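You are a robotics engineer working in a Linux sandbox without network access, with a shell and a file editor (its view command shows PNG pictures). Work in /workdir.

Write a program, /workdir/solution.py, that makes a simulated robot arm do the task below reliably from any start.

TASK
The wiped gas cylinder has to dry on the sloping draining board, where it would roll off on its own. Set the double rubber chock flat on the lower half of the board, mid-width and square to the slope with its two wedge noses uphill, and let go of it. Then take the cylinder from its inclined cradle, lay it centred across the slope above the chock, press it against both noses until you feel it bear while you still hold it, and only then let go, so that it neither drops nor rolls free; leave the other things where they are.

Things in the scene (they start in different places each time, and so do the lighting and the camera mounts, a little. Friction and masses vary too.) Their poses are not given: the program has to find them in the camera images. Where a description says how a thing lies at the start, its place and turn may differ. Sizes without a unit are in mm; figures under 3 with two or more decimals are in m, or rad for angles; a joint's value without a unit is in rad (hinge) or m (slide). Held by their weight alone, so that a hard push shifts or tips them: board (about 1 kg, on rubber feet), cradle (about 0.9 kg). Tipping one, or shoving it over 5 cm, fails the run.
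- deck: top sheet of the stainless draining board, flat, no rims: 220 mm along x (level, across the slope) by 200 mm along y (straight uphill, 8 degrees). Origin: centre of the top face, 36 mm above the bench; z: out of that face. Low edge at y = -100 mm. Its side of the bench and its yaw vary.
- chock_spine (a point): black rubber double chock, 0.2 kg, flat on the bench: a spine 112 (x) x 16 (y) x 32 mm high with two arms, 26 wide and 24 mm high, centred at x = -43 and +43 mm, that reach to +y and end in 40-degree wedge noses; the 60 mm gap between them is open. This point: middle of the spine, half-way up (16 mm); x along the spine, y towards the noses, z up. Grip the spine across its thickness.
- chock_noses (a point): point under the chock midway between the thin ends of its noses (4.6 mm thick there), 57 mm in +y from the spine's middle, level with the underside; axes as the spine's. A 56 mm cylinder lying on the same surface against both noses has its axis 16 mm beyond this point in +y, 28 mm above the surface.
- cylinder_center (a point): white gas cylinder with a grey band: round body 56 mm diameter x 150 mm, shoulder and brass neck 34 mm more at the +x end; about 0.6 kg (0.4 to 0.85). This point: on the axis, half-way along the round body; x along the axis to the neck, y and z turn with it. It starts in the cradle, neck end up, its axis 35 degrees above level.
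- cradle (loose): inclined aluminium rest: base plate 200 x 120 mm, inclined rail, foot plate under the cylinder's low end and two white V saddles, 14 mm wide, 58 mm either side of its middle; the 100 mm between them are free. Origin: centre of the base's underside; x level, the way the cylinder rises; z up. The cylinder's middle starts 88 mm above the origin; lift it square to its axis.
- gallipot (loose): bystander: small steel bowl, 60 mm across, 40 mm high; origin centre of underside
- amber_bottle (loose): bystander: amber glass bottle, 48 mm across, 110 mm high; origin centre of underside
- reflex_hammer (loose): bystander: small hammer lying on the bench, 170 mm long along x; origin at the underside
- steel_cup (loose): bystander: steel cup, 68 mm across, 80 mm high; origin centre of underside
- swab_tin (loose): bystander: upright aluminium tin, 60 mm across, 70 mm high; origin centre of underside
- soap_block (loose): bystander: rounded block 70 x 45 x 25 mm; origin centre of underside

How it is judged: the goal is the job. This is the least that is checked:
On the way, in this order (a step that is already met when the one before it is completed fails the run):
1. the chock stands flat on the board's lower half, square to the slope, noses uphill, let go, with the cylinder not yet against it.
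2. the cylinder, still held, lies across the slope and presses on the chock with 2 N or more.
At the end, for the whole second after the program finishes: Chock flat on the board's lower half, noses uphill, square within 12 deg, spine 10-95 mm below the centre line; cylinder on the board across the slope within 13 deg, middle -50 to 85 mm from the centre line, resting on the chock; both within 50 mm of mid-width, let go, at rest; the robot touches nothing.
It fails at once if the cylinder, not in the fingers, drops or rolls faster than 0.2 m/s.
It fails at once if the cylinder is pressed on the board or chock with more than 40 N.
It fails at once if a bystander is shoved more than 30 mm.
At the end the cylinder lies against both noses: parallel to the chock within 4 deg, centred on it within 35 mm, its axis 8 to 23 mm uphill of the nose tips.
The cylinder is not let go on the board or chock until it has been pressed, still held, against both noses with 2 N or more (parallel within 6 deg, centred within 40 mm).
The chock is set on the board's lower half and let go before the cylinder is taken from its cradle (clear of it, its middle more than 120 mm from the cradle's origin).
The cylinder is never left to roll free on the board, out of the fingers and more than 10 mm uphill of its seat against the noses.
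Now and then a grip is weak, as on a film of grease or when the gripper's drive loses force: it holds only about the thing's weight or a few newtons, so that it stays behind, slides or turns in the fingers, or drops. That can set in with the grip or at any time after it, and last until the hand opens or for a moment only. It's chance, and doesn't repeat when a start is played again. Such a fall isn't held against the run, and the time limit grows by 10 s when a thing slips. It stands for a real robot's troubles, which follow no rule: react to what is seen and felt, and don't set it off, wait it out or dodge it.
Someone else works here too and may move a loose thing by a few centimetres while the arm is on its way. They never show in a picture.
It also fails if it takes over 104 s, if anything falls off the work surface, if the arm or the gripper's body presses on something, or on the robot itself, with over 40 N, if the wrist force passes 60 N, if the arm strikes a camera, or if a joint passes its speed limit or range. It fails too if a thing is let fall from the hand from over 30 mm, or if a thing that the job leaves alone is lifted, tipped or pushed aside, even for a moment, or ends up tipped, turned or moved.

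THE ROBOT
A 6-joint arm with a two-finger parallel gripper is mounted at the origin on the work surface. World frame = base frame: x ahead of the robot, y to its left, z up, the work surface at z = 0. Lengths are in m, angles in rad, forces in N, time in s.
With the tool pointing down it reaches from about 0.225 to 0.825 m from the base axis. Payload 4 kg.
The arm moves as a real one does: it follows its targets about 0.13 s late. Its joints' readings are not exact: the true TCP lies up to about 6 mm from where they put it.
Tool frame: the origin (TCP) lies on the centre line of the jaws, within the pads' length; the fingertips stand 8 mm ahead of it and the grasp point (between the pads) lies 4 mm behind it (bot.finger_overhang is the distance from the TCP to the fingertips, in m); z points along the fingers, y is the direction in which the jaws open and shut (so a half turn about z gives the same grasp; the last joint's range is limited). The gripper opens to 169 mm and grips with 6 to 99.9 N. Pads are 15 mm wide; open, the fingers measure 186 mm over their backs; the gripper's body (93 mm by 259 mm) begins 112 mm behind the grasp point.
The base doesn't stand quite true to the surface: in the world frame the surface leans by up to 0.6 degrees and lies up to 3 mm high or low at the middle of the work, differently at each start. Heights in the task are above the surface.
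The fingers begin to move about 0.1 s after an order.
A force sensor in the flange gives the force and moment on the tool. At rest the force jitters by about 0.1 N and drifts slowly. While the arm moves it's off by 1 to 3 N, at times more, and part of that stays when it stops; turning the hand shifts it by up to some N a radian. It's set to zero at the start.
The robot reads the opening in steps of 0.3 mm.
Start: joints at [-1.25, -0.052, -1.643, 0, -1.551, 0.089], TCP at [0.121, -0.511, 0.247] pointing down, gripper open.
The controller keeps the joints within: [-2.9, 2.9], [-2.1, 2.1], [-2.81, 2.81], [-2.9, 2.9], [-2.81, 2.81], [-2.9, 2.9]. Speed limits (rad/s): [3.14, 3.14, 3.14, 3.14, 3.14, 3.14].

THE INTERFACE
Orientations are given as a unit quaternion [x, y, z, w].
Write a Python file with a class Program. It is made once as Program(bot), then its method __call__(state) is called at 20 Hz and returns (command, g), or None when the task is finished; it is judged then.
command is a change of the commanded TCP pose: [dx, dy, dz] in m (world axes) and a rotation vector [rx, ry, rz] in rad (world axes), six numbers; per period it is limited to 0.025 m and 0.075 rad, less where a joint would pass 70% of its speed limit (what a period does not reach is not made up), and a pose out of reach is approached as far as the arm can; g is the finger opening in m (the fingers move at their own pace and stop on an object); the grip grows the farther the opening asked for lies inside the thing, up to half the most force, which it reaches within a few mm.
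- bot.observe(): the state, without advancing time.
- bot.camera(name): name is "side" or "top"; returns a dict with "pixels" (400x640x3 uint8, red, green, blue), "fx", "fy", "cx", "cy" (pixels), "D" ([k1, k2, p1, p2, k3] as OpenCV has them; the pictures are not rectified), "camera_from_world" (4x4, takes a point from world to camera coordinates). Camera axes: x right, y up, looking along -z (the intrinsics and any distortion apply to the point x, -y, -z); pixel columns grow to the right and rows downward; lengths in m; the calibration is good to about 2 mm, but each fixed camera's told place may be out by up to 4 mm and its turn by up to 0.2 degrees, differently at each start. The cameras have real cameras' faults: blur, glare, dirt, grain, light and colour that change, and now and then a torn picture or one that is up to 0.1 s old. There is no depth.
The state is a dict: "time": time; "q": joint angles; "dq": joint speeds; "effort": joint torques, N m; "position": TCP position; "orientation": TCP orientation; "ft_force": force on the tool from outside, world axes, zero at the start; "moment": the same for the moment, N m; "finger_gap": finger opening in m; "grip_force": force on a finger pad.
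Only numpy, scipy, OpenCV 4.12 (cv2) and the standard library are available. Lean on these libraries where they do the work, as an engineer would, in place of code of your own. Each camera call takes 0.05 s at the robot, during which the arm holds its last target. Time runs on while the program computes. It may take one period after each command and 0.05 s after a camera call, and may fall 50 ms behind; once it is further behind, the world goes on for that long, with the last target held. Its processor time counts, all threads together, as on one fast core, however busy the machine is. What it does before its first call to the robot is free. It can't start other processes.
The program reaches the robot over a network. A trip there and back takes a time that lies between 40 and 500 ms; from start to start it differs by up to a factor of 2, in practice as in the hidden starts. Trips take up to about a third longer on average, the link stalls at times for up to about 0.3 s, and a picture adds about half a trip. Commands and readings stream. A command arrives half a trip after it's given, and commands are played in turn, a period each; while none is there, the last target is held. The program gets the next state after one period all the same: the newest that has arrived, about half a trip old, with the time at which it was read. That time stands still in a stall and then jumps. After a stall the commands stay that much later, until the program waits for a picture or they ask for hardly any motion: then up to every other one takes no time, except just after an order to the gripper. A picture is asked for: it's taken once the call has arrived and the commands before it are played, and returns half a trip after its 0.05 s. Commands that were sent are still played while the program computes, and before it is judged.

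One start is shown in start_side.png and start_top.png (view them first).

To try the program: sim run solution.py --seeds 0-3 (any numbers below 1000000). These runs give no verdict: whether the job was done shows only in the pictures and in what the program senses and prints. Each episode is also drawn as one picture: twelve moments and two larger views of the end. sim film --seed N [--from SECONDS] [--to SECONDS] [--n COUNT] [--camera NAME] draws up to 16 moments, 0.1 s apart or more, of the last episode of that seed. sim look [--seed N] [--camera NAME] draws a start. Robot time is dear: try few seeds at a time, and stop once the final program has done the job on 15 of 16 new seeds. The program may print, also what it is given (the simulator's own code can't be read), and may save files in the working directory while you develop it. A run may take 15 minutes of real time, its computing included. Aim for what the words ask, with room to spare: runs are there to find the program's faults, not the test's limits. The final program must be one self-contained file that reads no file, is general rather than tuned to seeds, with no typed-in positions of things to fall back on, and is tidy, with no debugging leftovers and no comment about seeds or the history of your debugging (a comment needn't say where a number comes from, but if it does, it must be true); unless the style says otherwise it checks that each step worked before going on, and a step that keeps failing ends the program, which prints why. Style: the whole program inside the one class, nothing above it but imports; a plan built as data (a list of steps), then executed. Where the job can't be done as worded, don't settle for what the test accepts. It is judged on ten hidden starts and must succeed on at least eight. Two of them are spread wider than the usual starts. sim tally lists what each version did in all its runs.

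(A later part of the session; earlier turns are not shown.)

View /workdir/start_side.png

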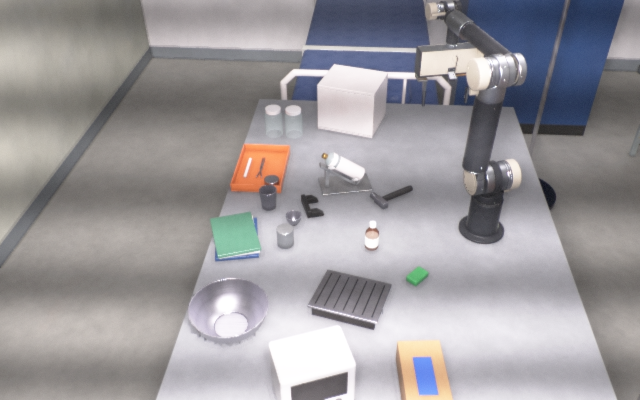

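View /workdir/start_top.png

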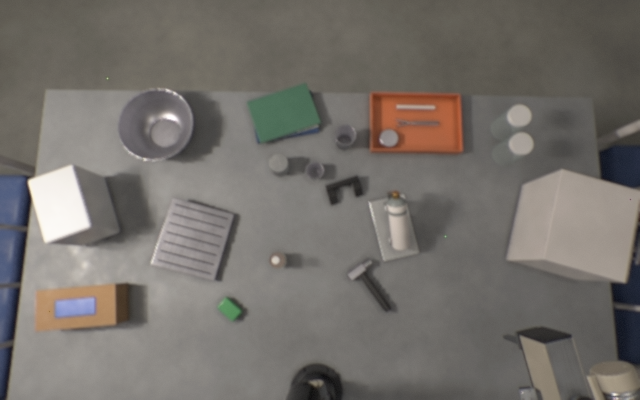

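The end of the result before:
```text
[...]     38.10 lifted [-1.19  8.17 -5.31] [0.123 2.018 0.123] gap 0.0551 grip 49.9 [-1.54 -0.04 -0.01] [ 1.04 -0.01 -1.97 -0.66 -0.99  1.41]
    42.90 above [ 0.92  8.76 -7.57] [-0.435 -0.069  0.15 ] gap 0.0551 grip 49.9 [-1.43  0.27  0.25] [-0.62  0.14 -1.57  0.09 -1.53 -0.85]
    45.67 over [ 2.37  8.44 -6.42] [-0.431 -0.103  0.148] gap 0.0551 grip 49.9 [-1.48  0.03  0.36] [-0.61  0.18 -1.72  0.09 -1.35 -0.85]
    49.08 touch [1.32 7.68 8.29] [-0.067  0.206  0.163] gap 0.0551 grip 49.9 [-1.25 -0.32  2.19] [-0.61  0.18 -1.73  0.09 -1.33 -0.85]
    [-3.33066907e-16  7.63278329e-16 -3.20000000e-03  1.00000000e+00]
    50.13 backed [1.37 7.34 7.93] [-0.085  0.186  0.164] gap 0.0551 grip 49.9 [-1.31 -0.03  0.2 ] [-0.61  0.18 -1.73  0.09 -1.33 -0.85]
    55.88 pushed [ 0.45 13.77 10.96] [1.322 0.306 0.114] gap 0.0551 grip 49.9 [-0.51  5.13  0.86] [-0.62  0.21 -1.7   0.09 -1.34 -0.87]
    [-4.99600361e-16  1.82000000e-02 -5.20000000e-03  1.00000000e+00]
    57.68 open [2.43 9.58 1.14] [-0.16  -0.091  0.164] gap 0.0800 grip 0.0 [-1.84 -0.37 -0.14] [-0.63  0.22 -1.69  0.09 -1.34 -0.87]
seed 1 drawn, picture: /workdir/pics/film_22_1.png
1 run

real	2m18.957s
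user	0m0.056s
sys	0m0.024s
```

View /workdir/pics/film_22_1.png

```bash
cd /workdir; cat > lg.py <<'E'
import pickle,numpy as np,cv2,sys
def load(s):
    st=[];pics=[]
    with open(f'logs/s{s}.pkl','rb') as f:
        while 1:
            try: d=pickle.load(f)
            except EOFError: break
            st+=d['st'];pics+=d['pics']
    return st,pics
def plot(s,t0=0,t1=1e9,out='pics/p.png'):
    st,_=load(s); st=[x for x in st if t0<=x[0]['time']<=t1]
    t=np.array([x[0]['time'] for x in st]); g=lambda k:np.array([x[0][k] for x in st]).reshape(len(t),-1)
    rows=[('F',g('ft_force')),('M',g('moment')),('pos-cmd mm',np.clip(1e3*(g('position')-np.array([x[1][:3,3] for x in st])),-8,8)),('pos',g('position')),('gap,grip',np.c_[g('finger_gap').clip(0,.1)*1e3,g('grip_force')])]
    ims=[]
    for n,y in rows:
        im=np.full((230,1600,3),255,'u1'); lo,hi=y.min(),y.max()+1e-6
        X=lambda t_:50+(t_-t[0])/(t[-1]-t[0])*1540; Y=lambda v:215-(v-lo)/(hi-lo)*200
        for v in np.linspace(lo,hi,6): cv2.line(im,(50,int(Y(v))),(1600,int(Y(v))),(220,)*3); cv2.putText(im,'%.2f'%v,(0,int(Y(v))),0,.4,0)
        for v in np.arange(np.ceil(t[0]),t[-1],max(1,int((t[-1]-t[0])/25))): cv2.line(im,(int(X(v)),0),(int(X(v)),230),(220,)*3); cv2.putText(im,'%d'%v,(int(X(v)),228),0,.4,0)
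        for k in range(y.shape[1]): cv2.polylines(im,[np.c_[X(t),Y(y[:,k])].astype('i4')],False,[(0,0,255),(0,150,0),(255,0,0)][k],1,cv2.LINE_AA)
        cv2.putText(im,n,(60,15),0,.6,0); ims.append(im)
    cv2.imwrite(out,np.vstack(ims))
def sheet(s,out='pics/q.png',sel=None):
    _,pics=load(s); ims=[]
    for n,st,f in pics[sel] if sel else pics:
        im=(f['pixels'][70:370,100:500] if n=='top' else f['pixels'][50:350,150:550])[...,::-1].copy(); cv2.putText(im,'%.1f'%st['time'],(5,15),0,.5,(0,255,255)); ims.append(im)
    while len(ims)%4: ims.append(ims[0]*0)
    cv2.imwrite(out,np.vstack([np.hstack(ims[i:i+4]) for i in range(0,len(ims),4)]))
E
python3 -c "
from lg import *
plot(1);plot(0,out='pics/p2.png');sheet(1)"
```

View /workdir/pics/p.png

View /workdir/pics/p2.png

View /workdir/pics/q.png

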